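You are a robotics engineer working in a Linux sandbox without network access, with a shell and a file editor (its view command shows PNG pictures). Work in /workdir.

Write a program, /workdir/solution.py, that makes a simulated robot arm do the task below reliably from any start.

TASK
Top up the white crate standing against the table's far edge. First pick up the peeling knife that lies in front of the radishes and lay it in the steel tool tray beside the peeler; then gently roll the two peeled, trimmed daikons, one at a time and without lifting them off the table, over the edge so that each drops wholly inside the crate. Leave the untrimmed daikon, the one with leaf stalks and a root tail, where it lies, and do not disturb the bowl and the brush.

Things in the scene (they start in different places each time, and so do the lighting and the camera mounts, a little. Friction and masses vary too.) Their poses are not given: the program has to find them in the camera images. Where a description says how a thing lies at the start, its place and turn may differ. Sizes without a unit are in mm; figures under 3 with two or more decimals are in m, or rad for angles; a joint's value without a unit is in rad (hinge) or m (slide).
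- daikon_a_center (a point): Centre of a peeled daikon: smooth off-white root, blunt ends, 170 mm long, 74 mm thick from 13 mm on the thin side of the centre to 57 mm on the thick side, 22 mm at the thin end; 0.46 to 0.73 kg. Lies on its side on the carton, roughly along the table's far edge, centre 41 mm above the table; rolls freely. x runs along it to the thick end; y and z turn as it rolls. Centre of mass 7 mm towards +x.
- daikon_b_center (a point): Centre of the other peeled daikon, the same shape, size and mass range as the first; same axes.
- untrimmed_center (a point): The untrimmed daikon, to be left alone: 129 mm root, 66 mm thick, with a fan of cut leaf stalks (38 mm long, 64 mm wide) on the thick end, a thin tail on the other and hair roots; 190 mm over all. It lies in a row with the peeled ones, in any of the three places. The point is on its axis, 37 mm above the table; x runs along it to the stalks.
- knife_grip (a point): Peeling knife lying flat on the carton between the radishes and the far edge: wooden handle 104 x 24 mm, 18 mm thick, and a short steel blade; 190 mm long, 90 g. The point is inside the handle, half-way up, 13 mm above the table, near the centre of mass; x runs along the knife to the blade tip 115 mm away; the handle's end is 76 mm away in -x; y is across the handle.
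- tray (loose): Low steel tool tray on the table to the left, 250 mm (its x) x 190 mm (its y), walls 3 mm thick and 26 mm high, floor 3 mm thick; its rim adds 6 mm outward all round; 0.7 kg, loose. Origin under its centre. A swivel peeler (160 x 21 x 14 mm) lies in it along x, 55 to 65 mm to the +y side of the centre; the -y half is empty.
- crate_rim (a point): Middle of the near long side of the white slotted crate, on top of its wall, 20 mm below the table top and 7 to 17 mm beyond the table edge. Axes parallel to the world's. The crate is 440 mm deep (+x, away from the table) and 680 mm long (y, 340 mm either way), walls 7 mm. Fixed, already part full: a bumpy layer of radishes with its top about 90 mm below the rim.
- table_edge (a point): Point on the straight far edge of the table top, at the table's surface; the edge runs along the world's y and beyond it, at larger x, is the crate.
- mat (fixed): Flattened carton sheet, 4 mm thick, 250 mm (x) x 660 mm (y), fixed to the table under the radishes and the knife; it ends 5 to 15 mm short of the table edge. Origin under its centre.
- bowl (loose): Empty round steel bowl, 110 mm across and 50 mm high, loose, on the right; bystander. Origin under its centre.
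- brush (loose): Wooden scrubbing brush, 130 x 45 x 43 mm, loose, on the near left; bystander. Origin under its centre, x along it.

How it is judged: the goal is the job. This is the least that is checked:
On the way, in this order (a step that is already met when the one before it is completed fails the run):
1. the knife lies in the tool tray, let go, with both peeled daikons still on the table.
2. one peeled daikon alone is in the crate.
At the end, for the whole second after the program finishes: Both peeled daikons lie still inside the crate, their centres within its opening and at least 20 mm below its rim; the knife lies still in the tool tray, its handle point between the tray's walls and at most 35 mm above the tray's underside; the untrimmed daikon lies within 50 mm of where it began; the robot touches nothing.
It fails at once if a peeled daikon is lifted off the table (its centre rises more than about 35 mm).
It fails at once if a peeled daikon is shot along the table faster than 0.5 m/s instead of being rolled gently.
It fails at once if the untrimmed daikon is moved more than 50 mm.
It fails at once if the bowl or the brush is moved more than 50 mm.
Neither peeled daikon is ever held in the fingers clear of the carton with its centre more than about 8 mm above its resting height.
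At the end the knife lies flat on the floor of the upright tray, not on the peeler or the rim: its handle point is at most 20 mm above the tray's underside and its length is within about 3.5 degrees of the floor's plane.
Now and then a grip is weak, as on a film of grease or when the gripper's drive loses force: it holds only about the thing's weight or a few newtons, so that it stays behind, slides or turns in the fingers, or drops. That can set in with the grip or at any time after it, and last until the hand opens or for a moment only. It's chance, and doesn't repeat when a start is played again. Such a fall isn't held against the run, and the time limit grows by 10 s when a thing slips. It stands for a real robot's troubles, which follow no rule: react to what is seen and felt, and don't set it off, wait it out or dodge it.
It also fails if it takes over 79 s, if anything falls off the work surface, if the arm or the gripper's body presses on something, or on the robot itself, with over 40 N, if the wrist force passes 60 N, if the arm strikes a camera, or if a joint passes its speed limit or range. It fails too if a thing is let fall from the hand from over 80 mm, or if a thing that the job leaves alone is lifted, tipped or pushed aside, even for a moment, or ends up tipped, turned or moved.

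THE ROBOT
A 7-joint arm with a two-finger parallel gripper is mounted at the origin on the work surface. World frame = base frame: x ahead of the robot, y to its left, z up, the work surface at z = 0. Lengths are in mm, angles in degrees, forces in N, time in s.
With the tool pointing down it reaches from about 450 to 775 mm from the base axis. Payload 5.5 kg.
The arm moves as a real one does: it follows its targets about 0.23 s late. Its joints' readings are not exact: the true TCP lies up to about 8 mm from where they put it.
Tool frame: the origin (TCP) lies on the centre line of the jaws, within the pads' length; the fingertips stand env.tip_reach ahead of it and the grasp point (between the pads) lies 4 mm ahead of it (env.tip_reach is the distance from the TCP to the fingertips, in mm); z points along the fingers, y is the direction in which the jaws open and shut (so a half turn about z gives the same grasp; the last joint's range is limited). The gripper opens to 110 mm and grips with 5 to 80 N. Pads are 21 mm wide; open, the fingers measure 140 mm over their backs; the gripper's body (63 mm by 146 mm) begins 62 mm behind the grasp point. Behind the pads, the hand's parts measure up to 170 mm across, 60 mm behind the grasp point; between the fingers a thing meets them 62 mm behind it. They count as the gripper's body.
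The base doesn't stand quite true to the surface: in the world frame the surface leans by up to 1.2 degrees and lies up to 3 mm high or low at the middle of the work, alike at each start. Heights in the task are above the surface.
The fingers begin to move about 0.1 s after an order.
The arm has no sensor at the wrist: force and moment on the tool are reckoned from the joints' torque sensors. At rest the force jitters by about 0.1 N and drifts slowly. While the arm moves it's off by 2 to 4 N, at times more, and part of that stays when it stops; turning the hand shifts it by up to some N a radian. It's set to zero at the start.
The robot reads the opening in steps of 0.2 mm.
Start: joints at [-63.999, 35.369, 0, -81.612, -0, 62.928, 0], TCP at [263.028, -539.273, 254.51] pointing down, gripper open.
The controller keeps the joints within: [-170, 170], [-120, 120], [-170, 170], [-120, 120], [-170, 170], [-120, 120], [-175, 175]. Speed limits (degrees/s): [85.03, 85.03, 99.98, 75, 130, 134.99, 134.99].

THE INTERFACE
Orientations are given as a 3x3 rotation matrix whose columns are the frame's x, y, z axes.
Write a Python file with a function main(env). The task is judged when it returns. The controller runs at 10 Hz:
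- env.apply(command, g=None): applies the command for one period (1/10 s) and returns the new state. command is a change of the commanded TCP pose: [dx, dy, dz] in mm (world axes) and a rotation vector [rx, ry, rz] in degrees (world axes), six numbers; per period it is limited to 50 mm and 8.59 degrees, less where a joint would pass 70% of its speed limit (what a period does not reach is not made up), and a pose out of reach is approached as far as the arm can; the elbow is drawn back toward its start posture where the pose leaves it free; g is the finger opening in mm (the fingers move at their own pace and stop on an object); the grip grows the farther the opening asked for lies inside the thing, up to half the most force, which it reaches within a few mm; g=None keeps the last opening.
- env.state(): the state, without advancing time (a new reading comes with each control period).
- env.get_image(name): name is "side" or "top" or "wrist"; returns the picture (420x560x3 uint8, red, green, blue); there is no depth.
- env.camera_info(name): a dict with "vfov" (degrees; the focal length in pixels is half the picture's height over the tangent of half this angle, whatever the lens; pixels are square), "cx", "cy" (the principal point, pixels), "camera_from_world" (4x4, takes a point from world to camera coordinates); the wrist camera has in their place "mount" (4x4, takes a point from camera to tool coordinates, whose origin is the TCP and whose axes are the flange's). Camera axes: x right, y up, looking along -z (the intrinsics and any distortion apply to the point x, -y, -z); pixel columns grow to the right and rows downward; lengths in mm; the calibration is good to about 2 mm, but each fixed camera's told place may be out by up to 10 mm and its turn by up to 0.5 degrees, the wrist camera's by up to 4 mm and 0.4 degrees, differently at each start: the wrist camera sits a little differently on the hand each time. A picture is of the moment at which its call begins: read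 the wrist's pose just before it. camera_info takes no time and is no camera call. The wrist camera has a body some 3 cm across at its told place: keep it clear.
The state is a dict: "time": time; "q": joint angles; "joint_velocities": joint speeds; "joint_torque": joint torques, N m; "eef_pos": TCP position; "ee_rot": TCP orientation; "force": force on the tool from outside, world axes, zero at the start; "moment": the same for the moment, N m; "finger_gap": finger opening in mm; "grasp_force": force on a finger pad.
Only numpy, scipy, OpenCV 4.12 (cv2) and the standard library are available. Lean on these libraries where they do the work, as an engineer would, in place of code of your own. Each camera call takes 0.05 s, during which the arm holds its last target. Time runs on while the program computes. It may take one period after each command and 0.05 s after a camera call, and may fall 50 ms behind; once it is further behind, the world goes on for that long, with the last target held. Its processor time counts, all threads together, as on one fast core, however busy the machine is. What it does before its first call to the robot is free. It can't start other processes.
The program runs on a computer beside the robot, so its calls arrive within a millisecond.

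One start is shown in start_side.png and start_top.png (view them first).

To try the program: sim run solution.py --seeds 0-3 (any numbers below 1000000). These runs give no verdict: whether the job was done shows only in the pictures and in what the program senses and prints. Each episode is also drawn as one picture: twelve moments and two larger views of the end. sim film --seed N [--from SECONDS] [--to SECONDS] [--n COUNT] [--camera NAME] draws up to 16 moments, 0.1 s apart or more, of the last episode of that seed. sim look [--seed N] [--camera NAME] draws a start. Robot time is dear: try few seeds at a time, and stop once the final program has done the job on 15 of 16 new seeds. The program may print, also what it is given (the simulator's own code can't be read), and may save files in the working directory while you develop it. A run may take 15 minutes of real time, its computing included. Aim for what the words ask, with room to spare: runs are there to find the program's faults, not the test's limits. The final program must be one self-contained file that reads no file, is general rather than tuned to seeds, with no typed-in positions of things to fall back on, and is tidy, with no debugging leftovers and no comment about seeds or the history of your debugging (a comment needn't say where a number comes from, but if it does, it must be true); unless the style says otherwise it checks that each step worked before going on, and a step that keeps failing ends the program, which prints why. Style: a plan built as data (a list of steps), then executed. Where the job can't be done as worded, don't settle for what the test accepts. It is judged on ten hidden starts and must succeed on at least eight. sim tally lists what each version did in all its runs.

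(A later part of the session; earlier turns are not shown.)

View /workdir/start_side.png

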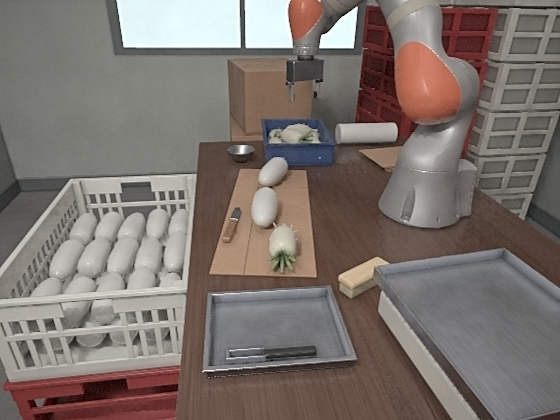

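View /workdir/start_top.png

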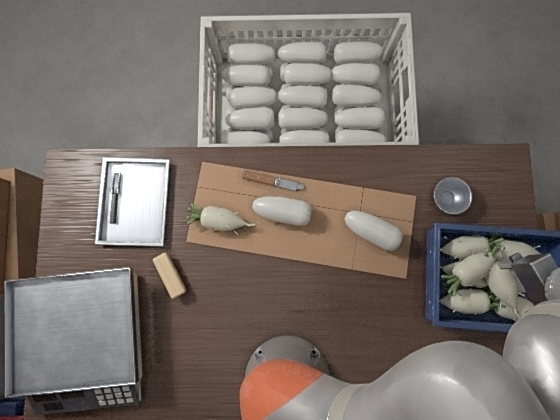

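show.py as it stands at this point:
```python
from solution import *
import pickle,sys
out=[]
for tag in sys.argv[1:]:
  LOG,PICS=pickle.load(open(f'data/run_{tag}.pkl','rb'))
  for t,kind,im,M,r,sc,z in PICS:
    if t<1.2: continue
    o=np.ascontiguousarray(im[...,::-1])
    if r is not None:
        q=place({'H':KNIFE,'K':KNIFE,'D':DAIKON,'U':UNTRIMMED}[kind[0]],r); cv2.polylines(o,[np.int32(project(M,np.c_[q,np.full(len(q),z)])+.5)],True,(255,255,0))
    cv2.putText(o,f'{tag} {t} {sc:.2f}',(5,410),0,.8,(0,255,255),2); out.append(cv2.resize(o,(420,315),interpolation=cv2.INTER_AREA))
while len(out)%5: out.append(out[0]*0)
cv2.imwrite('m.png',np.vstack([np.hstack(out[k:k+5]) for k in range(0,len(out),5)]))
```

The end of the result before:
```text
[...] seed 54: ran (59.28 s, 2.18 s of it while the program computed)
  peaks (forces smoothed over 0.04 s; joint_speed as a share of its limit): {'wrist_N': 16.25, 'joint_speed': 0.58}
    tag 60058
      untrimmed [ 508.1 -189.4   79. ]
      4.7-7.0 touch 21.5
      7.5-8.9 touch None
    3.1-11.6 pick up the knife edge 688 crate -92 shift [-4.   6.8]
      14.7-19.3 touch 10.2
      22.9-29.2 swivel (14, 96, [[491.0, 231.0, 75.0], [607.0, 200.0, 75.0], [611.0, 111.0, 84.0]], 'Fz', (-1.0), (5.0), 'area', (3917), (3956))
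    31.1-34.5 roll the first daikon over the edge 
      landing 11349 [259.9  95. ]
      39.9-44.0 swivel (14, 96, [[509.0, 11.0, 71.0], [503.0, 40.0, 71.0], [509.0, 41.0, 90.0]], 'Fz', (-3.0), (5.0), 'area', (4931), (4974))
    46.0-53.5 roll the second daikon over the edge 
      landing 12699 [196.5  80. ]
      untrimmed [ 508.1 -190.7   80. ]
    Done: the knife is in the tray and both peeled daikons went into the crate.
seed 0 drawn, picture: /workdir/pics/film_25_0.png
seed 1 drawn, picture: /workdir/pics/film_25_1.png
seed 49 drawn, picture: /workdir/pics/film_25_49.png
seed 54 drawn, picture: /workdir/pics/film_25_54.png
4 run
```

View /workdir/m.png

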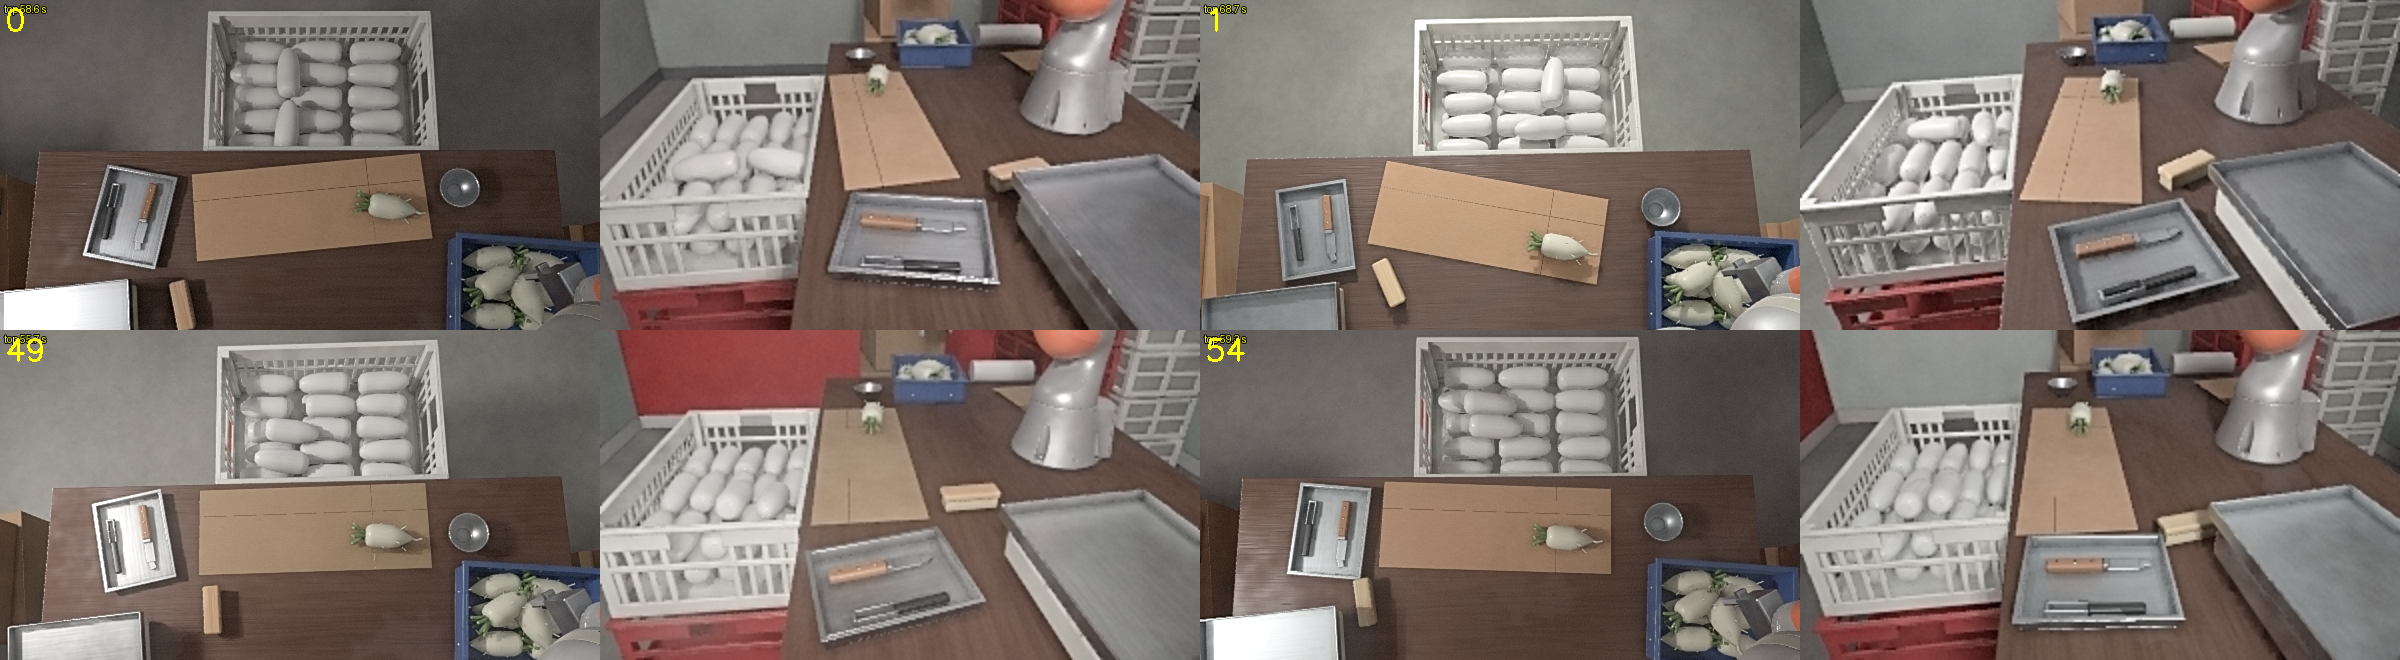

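```bash
cd /workdir; cat > diff.py <<'E'
from solution import *
import pickle,sys
out=[]
for tag in sys.argv[1:]:
  LOG,PICS=pickle.load(open(f'data/run_{tag}.pkl','rb'))
  U=[p for p in PICS if p[1][0]=='U']; a,b=U[0],U[-1]
  c=project(a[3],[np.r_[a[4][:2],37]])[0].astype(int)
  cr=lambda im: cv2.resize(im[c[1]-25:c[1]+25,c[0]-45:c[0]+45,::-1],None,fx=3,fy=3,interpolation=cv2.INTER_CUBIC)
  A,B=cr(a[2]),cr(b[2]); D=np.uint8(np.clip(128+2*(A.astype(int)-B),0,255)); cv2.putText(D,tag,(2,14),0,.5,(0,255,255)); out.append(np.hstack([A,B,D]))
while len(out)%2: out.append(out[0]*0)
cv2.imwrite('m.png',np.vstack([np.hstack(out[k:k+2]) for k in range(0,len(out),2)]))
E
python3 diff.py 65449 60058 76565 45826 2>&1 | tail -1; python3 diff.py 65449 60058 69685 45826
```

View /workdir/m.png

```bash
cd /workdir; cat solution.py; awk 'length>125' solution.py | wc -l
```

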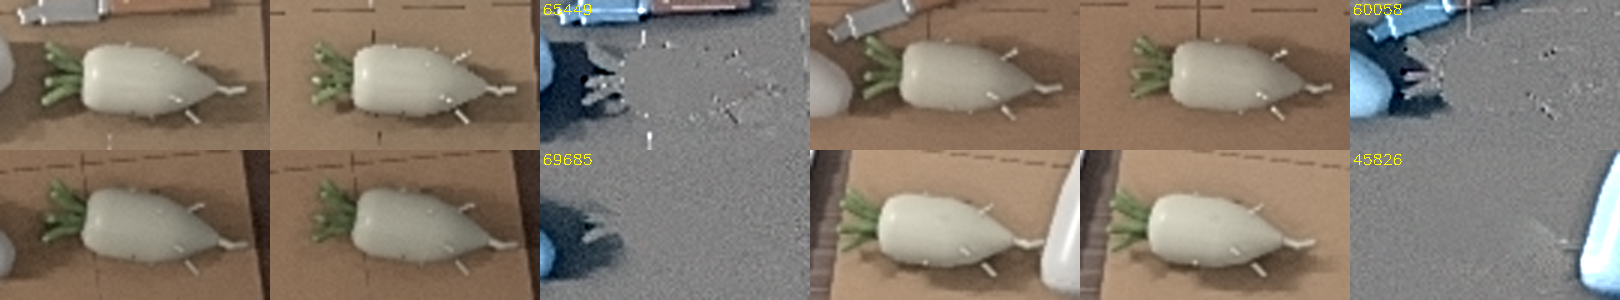

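```text
"""Lay the knife in the tool tray, then roll the two peeled daikons into the crate.

The top camera gives the layout, the wrist camera the exact place of whatever is
handled next, and a touch on the knife's handle the height of the table.

The fingers grip a daikon's skin so well that a level push only slides it. It is
therefore rolled with strokes that rise as fast as they advance. A daikon that
does not face a clear lane into the crate is first swivelled on the carton.

Lengths are in mm, angles in degrees; a pose on the table is (x, y, heading).
"""
from collections import Counter, namedtuple
from copy import copy
from itertools import permutations, product

import cv2
import numpy as np
from scipy.ndimage import uniform_filter1d
from scipy.spatial.transform import Rotation

cv2.setNumThreads(1)


def box(x0, x1, half_width):
    return np.array([(x0, -half_width), (x1, -half_width), (x1, half_width), (x0, half_width)], float)


def lathe(*profile):
    profile = np.array(profile, float)
    return np.vstack([profile, profile[::-1] * (1, -1)])


# Heights above the table.
CARTON_Z, KNIFE_Z, HANDLE_TOP_Z, DAIKON_Z, UNTRIMMED_Z = 4, 18, 22, 41, 37
TRAY_FLOOR_Z, TRAY_RIM_Z, BRUSH_Z, BOWL_Z, CRATE_RIM_Z, LANDED_Z = 3, 26, 40, 46, -20, -75

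# Outlines, each in the thing's own frame.
DAIKON = lathe((-86, 11), (-70, 24), (-47, 33), (-13, 37), (57, 37), (76, 31), (86, 19))
UNTRIMMED = lathe((-70, 6), (-40, 22), (-10, 33), (42, 33), (58, 20))
STALKS = lathe((62, 8), (92, 26))
UNTRIMMED_WHOLE = lathe((-104, 13), (-70, 9), (-40, 25), (-10, 34), (42, 34), (60, 24), (88, 33), (100, 14))
HANDLE, BLADE, KNIFE = box(-76, 28, 12), box(31, 108, 12), box(-76, 115, 13)
TRAY, CARTON, BRUSH = box(-131, 131, 101), box(-125, 125, 330), box(-65, 65, 23)
TRAY_FREE_FLOOR = np.array([(-122, -92), (122, -92), (122, 44), (-122, 44)])   # beside the peeler
BOWL = lathe(*[(-56 * np.cos(a), 56 * np.sin(a)) for a in np.linspace(0.15, np.pi - 0.15, 10)])
HANDLE_WIDTH, HANDLE_THICKNESS = 24, 18
CARTON_HUE = 0.85           # log(red / green) over log(green / blue), in light and shade alike
DAIKON_RADIUS, CRATE_HALF_LENGTH, CRATE_DEPTH = 37, 340, 440

# Discs (x, y, radius) that cover a thing, for clearance tests.
DAIKON_DISCS = np.array([(-67, 0, 22), (-48, 0, 32), (-30, 0, 35), (-13, 0, 37), (10, 0, 37), (33, 0, 37), (53, 0, 38)])
KNIFE_DISCS = np.array([(x, 0, 13) for x in range(-65, 106, 17)])

# The robot.
PAD_WIDTH, FINGER_THICKNESS, FINGER_LENGTH, WIDE_OPEN = 21, 15, 75, 110
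SHOULDER_Z, UPPER_ARM, FOREARM, WRIST_TO_TIP = 360, 420, 400, 283
MIN_WRIST_RADIUS = 424
JOINT_SPEEDS = 0.62 * np.array([85, 85, 75, 135])   # joints 1, 2, 4 and 7
MAX_TURN_SPEED, MAX_WRIST_TURN = 78, 158
PERIOD = 0.1
FORCE_LIMIT = 30            # N
LAST_SECOND = 76
BASE_LEAN = (0.008, -0.0127, -0.3)   # the table's plane z = a x + b y + c as the arm reads it, measured by touch

# Heights of the fingertips above the table.
SEARCH_Z, LOOK_Z, CLEAR_Z, CARRY_Z, SWIVEL_Z = 260, 150, 98, 110, 26
STROKE_LOW_Z, STROKE_HIGH_Z = 13, 72

# Handling.
KNIFE_GRIP_DEPTH = 12       # of the fingertips below the handle's top
KNIFE_IN_TRAY_Y = -28
TOUCH_SPEED, SWIVEL_SPEED, STROKE_SPEED = 3, 80, 140
SWIVEL_GRIP = 10            # N
ROCKING = 13                # how far a daikon that has stopped may still rock to and fro
STROKE_GAP, STROKE_ALONG, STROKE_BEHIND = 40, 14, 9
DROP_LIMIT = 195            # from the crate's middle
DROP_SPACING = 185          # along the edge, from a daikon that lies within DROP_ZONE of the edge
DROP_ZONE = 210


class Failure(Exception):
    """A step did not work; the message says why."""


# ---------------------------------------------------------------- geometry

def wrap(angle, period=360):
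    return (angle + period / 2) % period - period / 2


def unit(heading):
    return np.stack([np.cos(np.radians(heading)), np.sin(np.radians(heading))], -1)


def bearing(point):
    return np.degrees(np.arctan2(point[..., 1], point[..., 0]))


def place(points, pose):
    """Points of a thing's own frame in the world, for one pose or an array of poses."""
    pose, points = np.asarray(pose, float)[..., None, :], np.atleast_2d(points)
    along, across = unit(pose[..., 2]), unit(pose[..., 2] + 90)
    return pose[..., :2] + points[:, :1] * along + points[:, 1:2] * across


def local(points, pose):
    """World points in the frame of a thing."""
    return (points - pose[:2]) @ np.stack([unit(pose[2]), unit(pose[2] + 90)], 1)


def finger_discs(along, gap):
    return np.array([(along + x, side * (gap + FINGER_THICKNESS) / 2, 9) for x in (-5, 5) for side in (-1, 1)])


class Grid:
    """A raster of a horizontal plane; columns follow x and rows follow y."""

    def __init__(self, low, high, cell):
        self.low, self.cell = np.asarray(low, float), cell
        self.size = tuple(int(n) for n in np.round((np.asarray(high) - self.low) / cell) + 1)
        self.high = self.low + cell * (np.array(self.size) - 1)

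    @classmethod
    def around(cls, centre, reach, cell):
        return cls(np.asarray(centre[:2]) - reach, np.asarray(centre[:2]) + reach, cell)

    def points(self):
        return self.low + self.cell * np.dstack(np.meshgrid(*map(np.arange, self.size)))

    def fill(self, outline, pose, margin=0):
        corners = np.round((place(outline, pose) - self.low) / self.cell * 16).astype(np.int32)
        mask = cv2.fillPoly(np.zeros(self.size[::-1], np.uint8), [corners], 1, shift=4)
        return self.distance_to(mask) <= margin if margin else mask > 0

    def distance_to(self, mask):
        return self.cell * cv2.distanceTransform((mask == 0).astype(np.uint8), cv2.DIST_L2, 5).clip(max=1e4)

    def sample(self, raster, points):
        index = ((points - self.low) / self.cell + 0.5).astype(int)
        return raster[index[..., 1].clip(0, self.size[1] - 1), index[..., 0].clip(0, self.size[0] - 1)]


TABLE = Grid((200, -560), (800, 720), 2)


# ---------------------------------------------------------------- vision

def ramp(value, level, width):
    return np.clip((value - level) / width, -1, 1)


def projection(image, info, camera_from_world):
    focal = image.shape[0] / 2 / np.tan(np.radians(info["vfov"] / 2))
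    return np.array([[focal, 0, -info["cx"]], [0, -focal, -info["cy"]], [0, 0, -1]]) @ camera_from_world[:3]


def project(matrix, points):
    projected = np.c_[points, np.ones(len(points))] @ matrix.T
    return projected[:, :2] / projected[:, 2:]


def log_colours(image):
    """Logarithms of green and of two colour ratios; shadows and brightness barely change the ratios."""
    r, g, b = cv2.split(cv2.log(cv2.GaussianBlur(image.astype(np.float32), (0, 0), 0.7) + 4))
    return g, r - g, g - b


def measure_tint(image):
    """A camera's cast from green to magenta, from the hue of the carton: the yellower of the two browns in sight."""
    _, red, yellow = log_colours(image)
    brown = (red + yellow > 0.28) & (red + yellow < 0.7)
    red, yellow = red[brown], yellow[brown]
    tan = np.clip(600 * (yellow - red / 2 + 0.15), 0, 255).astype(np.uint8)
    carton = tan > cv2.threshold(tan, 0, 255, cv2.THRESH_OTSU)[0]
    return float(np.median((red - CARTON_HUE * yellow)[carton])) / (1 + CARTON_HUE)


class View:
    """One picture as colour evidence (positive yes, negative no, zero unseen) to lay on a plane."""

    def __init__(self, image, matrix, tint):
        self.matrix = matrix
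        g, red, yellow = log_colours(image)
        red, yellow = red - tint, yellow + tint
        warm, tan, rust = red + yellow, yellow - red / 2, red - CARTON_HUE * yellow
        self.seen = np.ones_like(g)
        self.colours = {
            "pale": -ramp(warm, 0.26, 0.08),
            "white": -ramp(warm, 0.14, 0.06),
            "green": ramp(yellow - red, 0.2, 0.08),
            "tan": ramp(tan, 0.055, 0.06),
            "handle": np.minimum(ramp(rust, 0.035, 0.035), ramp(tan, 0.062, 0.02)),
            "steel": -ramp(red, 0.1, 0.12),
            "blue": -ramp(warm, -0.2, 0.1),
            "bright": ramp(g, np.median(g[::4, ::4]), 1.2),
            "light": g,
        }

    def without(self, points, margin=0):
        """This view with the outline of some points in space marked as unseen."""
        view, hull = copy(self), cv2.convexHull(project(self.matrix, points).astype(np.int32))
        view.seen = cv2.fillPoly(self.seen.copy(), [hull], 0)
        if margin:
            cv2.polylines(view.seen, [hull], True, 0, 2 * margin)
        return view

    def colour(self, name, grid, z):
        plane = np.array([[grid.cell, 0, grid.low[0]], [0, grid.cell, grid.low[1]], [0, 0, z], [0, 0, 1]])
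        return cv2.warpPerspective(self.colours[name] * self.seen, self.matrix @ plane, grid.size,
                                   flags=cv2.WARP_INVERSE_MAP | cv2.INTER_LINEAR)


class Pattern:
    """A thing's look at height z: parts (outline, colour, weight) that stand out from a band around them."""

    def __init__(self, parts, z, min_score, band=10, cell=1.25, rivals=1):
        self.z, self.min_score, self.cell, self.rivals = z, min_score, cell, rivals
        self.reach = max(np.linalg.norm(outline, axis=1).max() for outline, _, _ in parts) + band
        self.stamp = Grid.around((0, 0), cell * np.ceil(self.reach / cell), cell)
        masks = [self.stamp.fill(outline, (0, 0, 0)) for outline, _, _ in parts]
        self.kernels = {}
        for mask, (_, colour, weight) in zip(masks, parts):
            around = (self.stamp.distance_to(mask) <= band) & ~np.any(masks, axis=0)
            self.kernels[colour] = (weight / 2 * (mask / mask.sum() - around / around.sum())).astype(np.float32)

    def match(self, view, grid, headings, allowed=None):
        """(score, pose) for each heading, best first, with origins in the grid. A perfect sighting scores about 1."""
        half = int(np.ceil(self.reach / grid.cell))
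        wide = Grid(grid.low - half * grid.cell, grid.high + half * grid.cell, grid.cell)
        scale, middle = grid.cell / self.cell, -self.stamp.low / self.cell
        pairs = [(view.colour(colour, wide, self.z), cv2.GaussianBlur(kernel, (0, 0), 0.6 * scale) * scale ** 2)
                 for colour, kernel in self.kernels.items()]
        matches = []
        for heading in headings:
            turn = cv2.getRotationMatrix2D(tuple(middle), -float(heading), 1 / scale)
            turn[:, 2] += half - middle
            score = sum(cv2.matchTemplate(layer, cv2.warpAffine(kernel, turn, (2 * half + 1,) * 2), cv2.TM_CCORR)
                        for layer, kernel in pairs)
            _, peak, _, at = cv2.minMaxLoc(score, None if allowed is None else allowed.astype(np.uint8))
            matches.append((peak, np.r_[grid.low + grid.cell * np.array(at), wrap(heading)]))
        return sorted(matches, key=lambda match: -match[0])

    def find(self, view, grid, headings, allowed=None):
        """The thing's pose, searched coarsely and then finely, or None if it is not there."""
        rivals = []
        for _, pose in self.match(view, grid, headings, allowed):
            if len(rivals) < self.rivals and all(abs(wrap(pose[2] - rival[2])) > 25 for rival in rivals):
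                rivals.append(pose)
        _, pose = max((self.match(view, Grid.around(rival, 10 * self.cell, 2 * self.cell), rival[2] + np.arange(-6, 7, 3))[0]
                       for rival in rivals), key=lambda match: match[0])
        score, pose = self.match(view, Grid.around(pose, 3 * self.cell, self.cell), pose[2] + np.arange(-2, 3))[0]
        return pose if score >= self.min_score else None


DAIKON_LOOK = Pattern([(DAIKON, "pale", 0.7), (DAIKON, "white", 0.3)], DAIKON_Z, 0.3, rivals=2)
UNTRIMMED_LOOK = Pattern([(UNTRIMMED, "pale", 0.5), (STALKS, "green", 0.7)], UNTRIMMED_Z, 0.3)
KNIFE_LOOK = Pattern([(HANDLE, "handle", 0.7), (BLADE, "pale", 0.5)], KNIFE_Z, 0.2, band=8, rivals=3)
HANDLE_IN_TRAY_LOOK = Pattern([(HANDLE, "pale", -1)], KNIFE_Z, 0.45, band=8)
TRAY_LOOK = Pattern([(TRAY, "steel", 1), (TRAY, "bright", 0.7)], TRAY_RIM_Z, 0.2, band=14, cell=2.5)
CARTON_LOOK = Pattern([(CARTON, "tan", 1)], CARTON_Z, 0.25, band=70, cell=5)
BRUSH_LOOK = Pattern([(BRUSH, "tan", 1), (BRUSH, "bright", 0.3)], BRUSH_Z, 0.2, cell=3)
BOWL_LOOK = Pattern([(BOWL, "steel", 1)], BOWL_Z, 0.2, cell=3)
ANY_HEADING = np.arange(0, 360, 9)


def beyond(edge):
    """Corners of the space past the table's edge."""
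    return np.array([(x, y, 0) for x in (edge - 2, edge + 300) for y in (-900, 900)])


def find_edge(view):
    grid = Grid((550, -400), (850, 400), 2)
    wood = view.colour("pale", grid, 0) < 0
    return grid.low[0] + grid.cell * np.argmax(np.cumsum(wood.mean(axis=0) - 0.4))


def find_crate(view, edge):
    """The y of the crate's middle, from the two bright end walls."""
    grid = Grid((edge + 40, -560), (edge + 380, 560), 2)
    rise = uniform_filter1d(np.gradient(np.median(view.colour("bright", grid, CRATE_RIM_Z), axis=1)), 5)
    spans = range(CRATE_HALF_LENGTH - 6, CRATE_HALF_LENGTH + 16)
    _, middle = max((np.minimum(rise[:-n], -rise[n:]).max(), np.minimum(rise[:-n], -rise[n:]).argmax() + n / 2)
                    for n in spans)
    return grid.low[1] + grid.cell * middle


def crate_change(before, after, edge, crate):
    """How much changed inside the crate between two views, in mm^2 on a daikon-sized patch, and where that is.

    The place is measured from the table's edge and from the crate's middle.
    """
    grid = Grid((edge + 30, crate - CRATE_HALF_LENGTH + 15), (edge + CRATE_DEPTH - 15, crate + CRATE_HALF_LENGTH - 15), 3)
    change = after.colour("light", grid, LANDED_Z) - before.colour("light", grid, LANDED_Z)
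    changed = abs(cv2.GaussianBlur(change - np.median(change), (0, 0), 1)) > 0.08
    area = grid.cell ** 2 * cv2.boxFilter(changed.astype(np.float32), -1, (90 // grid.cell, 180 // grid.cell),
                                          normalize=False, borderType=cv2.BORDER_CONSTANT)
    return area.max(), grid.points()[area >= 0.8 * area.max()].mean(axis=0) - (edge, crate)


class Scene:
    """Where things lie. Poses are in the arm's frame; `shift` leads there from the top camera's."""

    def __init__(self, view):
        def find(name, look, grid, headings, allowed=None):
            pose = look.find(view, grid, headings, allowed)
            if pose is None:
                raise Failure(f"the top camera does not show the {name}")
            return pose

        self.shift, self.drops, self.spacing = np.zeros(2), [], DROP_SPACING
        self.edge = find_edge(view)
        self.crate = find_crate(view, self.edge)
        view = view.without(beyond(self.edge))
        carton = find("carton", CARTON_LOOK, Grid((300, -250), (self.edge, 250), 12), np.arange(-36, 37, 6))
        self.carton = TABLE.fill(CARTON, carton)

        corners = place(CARTON, carton)
        grid = Grid(corners.min(axis=0), corners.max(axis=0), 6)
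        free, self.poses = grid.fill(CARTON, carton), {}
        for name, look, outline in (("untrimmed", UNTRIMMED_LOOK, UNTRIMMED), ("daikon a", DAIKON_LOOK, DAIKON),
< truncated lines 321-698 >
..._turn = 0   # where the handle is gripped; its heading less the hand's yaw

    def top_view(self):
        info, image = self.env.camera_info("top"), self.env.get_image("top")
        return View(image, projection(image, info, info["camera_from_world"]), measure_tint(image))

    def survey(self):
        self.overview = self.top_view()
        self.scene = Scene(self.overview)

    def look_from(self, spot, z, yaw):
        self.arm.travel(np.r_[spot[:2], z, yaw], gap=WIDE_OPEN)
        self.arm.settle(5)
        return self.arm.view().without(beyond(self.scene.edge))

    def over_carton(self):
        """A waypoint between home and the work, high enough to clear what stands near home."""
        return np.r_[self.scene.edge - 200, self.scene.crate - 200, self.home[2], self.home[3] / 2]

    # The knife.

    def knife_yaw(self):
        knife = self.scene.poses["knife"]
        return self.arm.nearest_yaw(knife[None, :2], knife[2:])[0]

    def calibrate_wrist_camera(self):
        self.arm.move(self.over_carton(), np.r_[self.scene.poses["knife"][:2], LOOK_Z, self.knife_yaw()], gap=0)
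        self.arm.settle(2)
        self.arm.calibrate_camera()
        self.arm.wait(4, WIDE_OPEN)

    def locate_knife(self, z, reach, turn):
        """Look for the knife about its last known pose. In the steel tray only the handle stands out."""
        knife = self.scene.poses["knife"]
        view, grid = self.look_from(knife, z, self.knife_yaw()), Grid.around(knife, reach, 4)
        turns = np.arange(-turn, turn + 1, 8)
        in_tray, pose = grid.fill(TRAY, self.scene.poses["tray"]), None
        if in_tray.any():
            pose = HANDLE_IN_TRAY_LOOK.find(view, grid, knife[2] + turns[abs(turns) < 90], in_tray)
        if pose is None:
            pose = KNIFE_LOOK.find(view, grid, knife[2] + turns)
        if pose is None:
            raise Failure("the knife is not in sight")
        self.scene.update("knife", pose)

    def holds_knife(self):
        return HANDLE_THICKNESS - 4 < self.arm.state["finger_gap"] < HANDLE_WIDTH + 7

    def check_knife_held(self):
        if not self.holds_knife():
            self.scene.poses["knife"] = np.r_[self.arm.tip()[:2], self.arm.yaw() + self.knife_turn]
            raise Failure("the knife is not in the fingers")

    def feel_handle(self, spot, yaw, propped):
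        """The height of the handle's top, by touch with the shut fingers. The first touch also gauges the table."""
        arm = self.arm
        arm.move(np.r_[spot, CLEAR_Z, yaw], gap=0)
        arm.descend(HANDLE_TOP_Z + (34 if propped else 5), 150)
        top = arm.touch(2, (HANDLE_TOP_Z - 10, TOUCH_SPEED * (2 if propped else 1)))
        if top is None:
            raise Failure("the knife's handle was not felt")
        if not self.knife_touched:
            arm.raise_table(top - HANDLE_TOP_Z)
            top, self.knife_touched = HANDLE_TOP_Z, True
        return top

    def pick_knife(self):
        """Lift the knife by its handle, unless a slip has already left it flat on the tray's floor."""
        arm, scene = self.arm, self.scene
        if self.holds_knife():
            arm.wait(2, 0)
            return self.lift_knife()
        if self.knife_touched:
            self.locate_knife(SEARCH_Z, 180, 176)
        self.locate_knife(LOOK_Z, 32, 16)
        knife, yaw = scene.poses["knife"], self.knife_yaw()
        self.knife_along, gap, shift = plan_knife_grip(scene)
        self.knife_turn = knife[2] - yaw
        footprint = np.vstack([KNIFE_DISCS, finger_discs(self.knife_along, gap)])
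        propped = self.knife_touched and scene.clearance("knife")(footprint, knife) < 2
        top = self.feel_handle(place((self.knife_along, 0), knife)[0], yaw, propped)
        self.knife_laid = top < HANDLE_TOP_Z + 1.5 and lies_in_tray(knife, scene.poses["tray"], -7)
        if self.knife_laid:
            return
        arm.wait(2)
        arm.wait(3, gap)
        stopped = arm.touch(3, (top - 3.5, 6), (top - KNIFE_GRIP_DEPTH, 6 if propped else 30))
        if stopped is not None and stopped > top - 5:
            raise Failure("a finger did not pass the handle")
        arm.grip(gap, 10)
        arm.wait(2, 0)
        self.check_knife_held()
        if shift.any():
            arm.move(arm.pose + (0, 0, 0.5, 0), arm.pose + (*shift, 0.5, 0), speed=50, watch=self.check_knife_held)
            arm.settle(2)
        self.lift_knife()

    def lift_knife(self):
        self.arm.move(self.arm.at_height(CARRY_Z), speed=120, watch=self.check_knife_held)
        self.arm.settle(5)
        self.check_knife_held()

    def lay_knife(self):
        if self.knife_laid:
            return
        arm, scene = self.arm, self.scene
        tray = scene.poses["tray"]
        heading = tray[2] + self.knife_turn
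        knife = np.r_[place((0, KNIFE_IN_TRAY_Y), tray)[0] - KNIFE[:, 0].mean() * unit(heading), heading]
        arm.move(np.r_[place((self.knife_along, 0), knife)[0], CARRY_Z, tray[2]], speed=250, watch=self.check_knife_held)
        arm.settle(2)
        self.check_knife_held()
        scene.poses["knife"] = knife

        # A light grip and a slow descent let a knife that has turned in the fingers right itself on the floor.
        gap = arm.state["finger_gap"]
        resting = TRAY_FLOOR_Z + (HANDLE_WIDTH + HANDLE_THICKNESS - gap) - KNIFE_GRIP_DEPTH
        arm.wait(1, gap - 0.1)
        if arm.touch(7, (resting + 6, 35), (resting - 3, 4)) is not None:
            arm.move(arm.pose - (0, 0, 2.5, 0))
        arm.wait(4, 44)
        self.locate_knife(LOOK_Z, 80, 80)
        if not lies_in_tray(scene.poses["knife"], tray, 3):
            raise Failure("the knife does not lie on the tray's free floor")

    # The daikons.

    def locate_daikon(self, view, grid, turn):
        """Update the daikon's pose from a view; False if it is not there."""
        scene = self.scene
        allowed = grid.points()[..., 0] < scene.edge + 15
        for name in {"untrimmed", *scene.daikons()} - {self.daikon}:
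            allowed &= ~grid.fill(DAIKON, scene.poses[name], 20)
        headings = scene.poses[self.daikon][2] + np.add.outer((0, 180), np.arange(-turn, turn + 1, 10)).ravel()
        pose = DAIKON_LOOK.find(view, grid, headings, allowed)
        if pose is not None:
            scene.update(self.daikon, pose)
        return pose is not None

    def inspect_daikon(self, yaw):
        daikon = self.scene.poses[self.daikon]
        view = self.look_from(daikon, LOOK_Z, yaw)
        if not self.locate_daikon(view, Grid.around(daikon, 60, 5), 30):
            raise Failure("the daikon is not where it was")

    def choose_daikon(self):
        """Take next the daikon that leaves the least to do, preferring the nearer."""
        def effort(order):
            return order_cost(self.scene, order) + np.linalg.norm(self.scene.poses[order[0]][:2] - self.arm.pose[:2]) / 3

        names = self.scene.daikons()
        self.daikon = min(permutations(names), key=effort)[0] if len(names) > 1 else names[0]

    def swivel_poses(self):
        """A swivel and the hand's yaws along it. Where nothing else will do, the daikons may drop closer together."""
        while (swivel := plan_swivel(self.scene, self.daikon)) is None:
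            if self.scene.spacing <= 0:
                raise Failure("there is no room to turn the daikon")
            self.scene.spacing -= 35
        spots = place((swivel.along, 0), swivel.path)[:, 0]
        return swivel, self.arm.nearest_yaw(spots, swivel.path[:, 2])

    def held_area(self):
        """How much of the held daikon the wrist camera sees, in mm^2; it changes if the daikon slips."""
        view = self.arm.view()
        hand = np.r_[self.arm.tip()[:2], self.arm.yaw()]
        grid = Grid.around(hand, 110, 1)
        pale = (view.colour("pale", grid, DAIKON_Z) > 0.3) & grid.fill(box(15, 105, 42), hand)
        return cv2.connectedComponentsWithStats(pale.astype(np.uint8))[2][1:, cv2.CC_STAT_AREA].max(initial=0)

    def swivel(self, plan, yaws):
        """Take the daikon lightly between the pads and shift it along the path, its weight left on the carton."""
        arm = self.arm
        entry = np.r_[place((plan.along, 0), plan.path[0])[0], CLEAR_Z, yaws[0]]
        arm.move(entry, gap=plan.gap)
        arm.descend(SWIVEL_Z, 160)
        arm.wait(1)
        unloaded = arm.state["force"][2]
        arm.grip(plan.gap, 58)
        if not 62 < arm.state["finger_gap"] < 79:
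            arm.wait(3, plan.gap)
            raise Failure("the daikon is not between the fingers")
        gap = arm.state["finger_gap"]
        arm.wait(2, gap)

        path = np.vstack([np.linspace(a, b, 8)[1:] for a, b in zip(plan.path, plan.path[1:])])
        waypoints = np.c_[place((plan.along, 0), path)[:, 0], np.full(len(path), SWIVEL_Z), path[:, 2] - plan.path[0, 2] + yaws[0]]
        poses = arm.trajectory(waypoints, SWIVEL_SPEED, turn_speed=50)
        area, give = self.held_area(), 0
        try:
            for count, pose in enumerate([*poses, poses[-1], poses[-1], poses[-1]]):
                give = np.clip(give + 0.02 * (arm.state["force"][2] - unloaded - 2), -5, 3)
                gap += np.clip(0.008 * (arm.state["grasp_force"] - SWIVEL_GRIP), -0.2, 0.2)
                arm.step(pose + (0, 0, give, 0), gap)
                arm.guard()
                if count % 4 == 3 and abs(self.held_area() - area) > 300:
                    raise Failure("the daikon slipped in the fingers")
        finally:
            heading = plan.path[0, 2] + arm.pose[3] - yaws[0]
            self.scene.poses[self.daikon] = np.r_[arm.pose[:2] - plan.along * unit(heading), wrap(heading)]
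            arm.wait(3, plan.gap)

    def line_up_daikon(self):
        """Leave the daikon facing a clear lane into the crate, and the hand above it."""
        scene = self.scene
        if can_roll(scene, self.daikon, 0.2):
            self.inspect_daikon(stroke_start(scene.poses[self.daikon])[2])
            if can_roll(scene, self.daikon, 0.4):
                return
        self.inspect_daikon(self.swivel_poses()[1][0])
        self.swivel(*self.swivel_poses())
        self.inspect_daikon(stroke_start(scene.poses[self.daikon])[2])
        if not can_roll(scene, self.daikon, 0.85):
            raise Failure("the daikon does not face a clear lane")

    def stroke(self):
        """Roll the daikon on with one forward and upward stroke of both fingers against its flank."""
        arm = self.arm
        x, y, heading = stroke_start(self.scene.poses[self.daikon])
        forward = np.r_[unit(heading), 0, 0]
        arm.move((x, y, CLEAR_Z, heading), gap=STROKE_GAP)
        arm.descend(STROKE_LOW_Z, 200)
        rise = STROKE_HIGH_Z - STROKE_LOW_Z
        flank = arm.pose + (STROKE_BEHIND - 3) * forward
        arm.move(flank, flank + 0.95 * rise * forward + (0, 0, rise, 0), speed=STROKE_SPEED)

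    def follow_daikon(self, start, heading):
        """Look along the lane, up to the edge, for where the daikon has come to rest; False if it has left the table."""
        scene, spot, latest = self.scene, start, start
        while True:
            spot = spot + min(90, scene.edge - 45 - spot[0]) * unit(heading)
            while self.locate_daikon(self.look_from(spot, LOOK_Z, heading), Grid.around(spot, 110, 5), 50):
                last, latest = latest, scene.poses[self.daikon][:2]
                if np.linalg.norm(latest - last) < ROCKING:
                    return True
                self.arm.wait(2)
            if spot[0] > scene.edge - 60:
                return False

    def roll_daikon(self):
        for _ in range(9):
            start = self.scene.poses[self.daikon]
            self.stroke()
            if not self.follow_daikon(start[:2], stroke_start(start)[2]):
                return
            at_edge = self.scene.poses[self.daikon][0] > self.scene.edge - 25
            if not at_edge and not can_roll(self.scene, self.daikon, 1):
                raise Failure("the daikon veered out of its lane")
        raise Failure("the daikon does not go over the edge")

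    def confirm_landing(self):
        """From home, where the arm casts the same shadows as before, see that the crate has gained the daikon."""
        self.arm.travel(self.over_carton(), self.home)
        self.arm.settle(2)
        area, landing = self.watch_crate()
        if area < 2000:
            raise Failure("nothing new shows in the crate")
        self.scene = self.scene.without(self.daikon, landing)

    def watch_crate(self):
        before, self.overview = self.overview, self.top_view()
        return crate_change(before, self.overview, *((self.scene.edge, self.scene.crate) - self.scene.shift))

    def await_stillness(self):
        quiet = 0
        while quiet < 6 and self.arm.state["time"] < LAST_SECOND:
            self.arm.wait(3)
            quiet = quiet + 1 if self.watch_crate()[0] < 60 else 0

    def leave_home(self):
        self.arm.move(self.over_carton())

    def confirm_untrimmed(self):
        known = self.scene.poses["untrimmed"] - np.r_[self.scene.shift, 0]
        pose = UNTRIMMED_LOOK.find(self.overview, Grid.around(known, 60, 5), [known[2]])
        if pose is None or np.linalg.norm(pose[:2] - known[:2]) > 6 or abs(wrap(pose[2] - known[2])) > 5:
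            raise Failure("it has moved")


# ---------------------------------------------------------------- the plan

# After a failure the plan goes `back` so many steps; a step may fail `tries` times.
Step = namedtuple("Step", "name action back tries", defaults=(0, 3))


def daikon_steps(which):
    return [
        Step(f"choose the {which} daikon", Job.choose_daikon),
        Step(f"line up the {which} daikon", Job.line_up_daikon, tries=4),
        Step(f"roll the {which} daikon over the edge", Job.roll_daikon, back=1),
        Step(f"see the {which} daikon in the crate", Job.confirm_landing, back=1, tries=2),
    ]


PLAN = [
    Step("survey the table", Job.survey),
    Step("calibrate the wrist camera", Job.calibrate_wrist_camera),
    Step("pick up the knife", Job.pick_knife, tries=4),
    Step("lay the knife in the tray", Job.lay_knife, back=1),
    *daikon_steps("first"),
    Step("return to the carton", Job.leave_home),
    *daikon_steps("second"),
    Step("let the daikons come to rest", Job.await_stillness),
    Step("confirm that the untrimmed daikon lies where it lay", Job.confirm_untrimmed, tries=1),
]


def main(env):
    job, failures, index = Job(env), Counter(), 0
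    while index < len(PLAN):
        step = PLAN[index]
        try:
            step.action(job)
            index += 1
        except Failure as failure:
            failures[step.name] += 1
            print(f"Could not {step.name}: {failure}.")
            if failures[step.name] >= step.tries:
                print("Giving up on that step; stopping.")
                return
            index -= step.back
    print("Done: the knife is in the tray and both peeled daikons went into the crate.")
3
```

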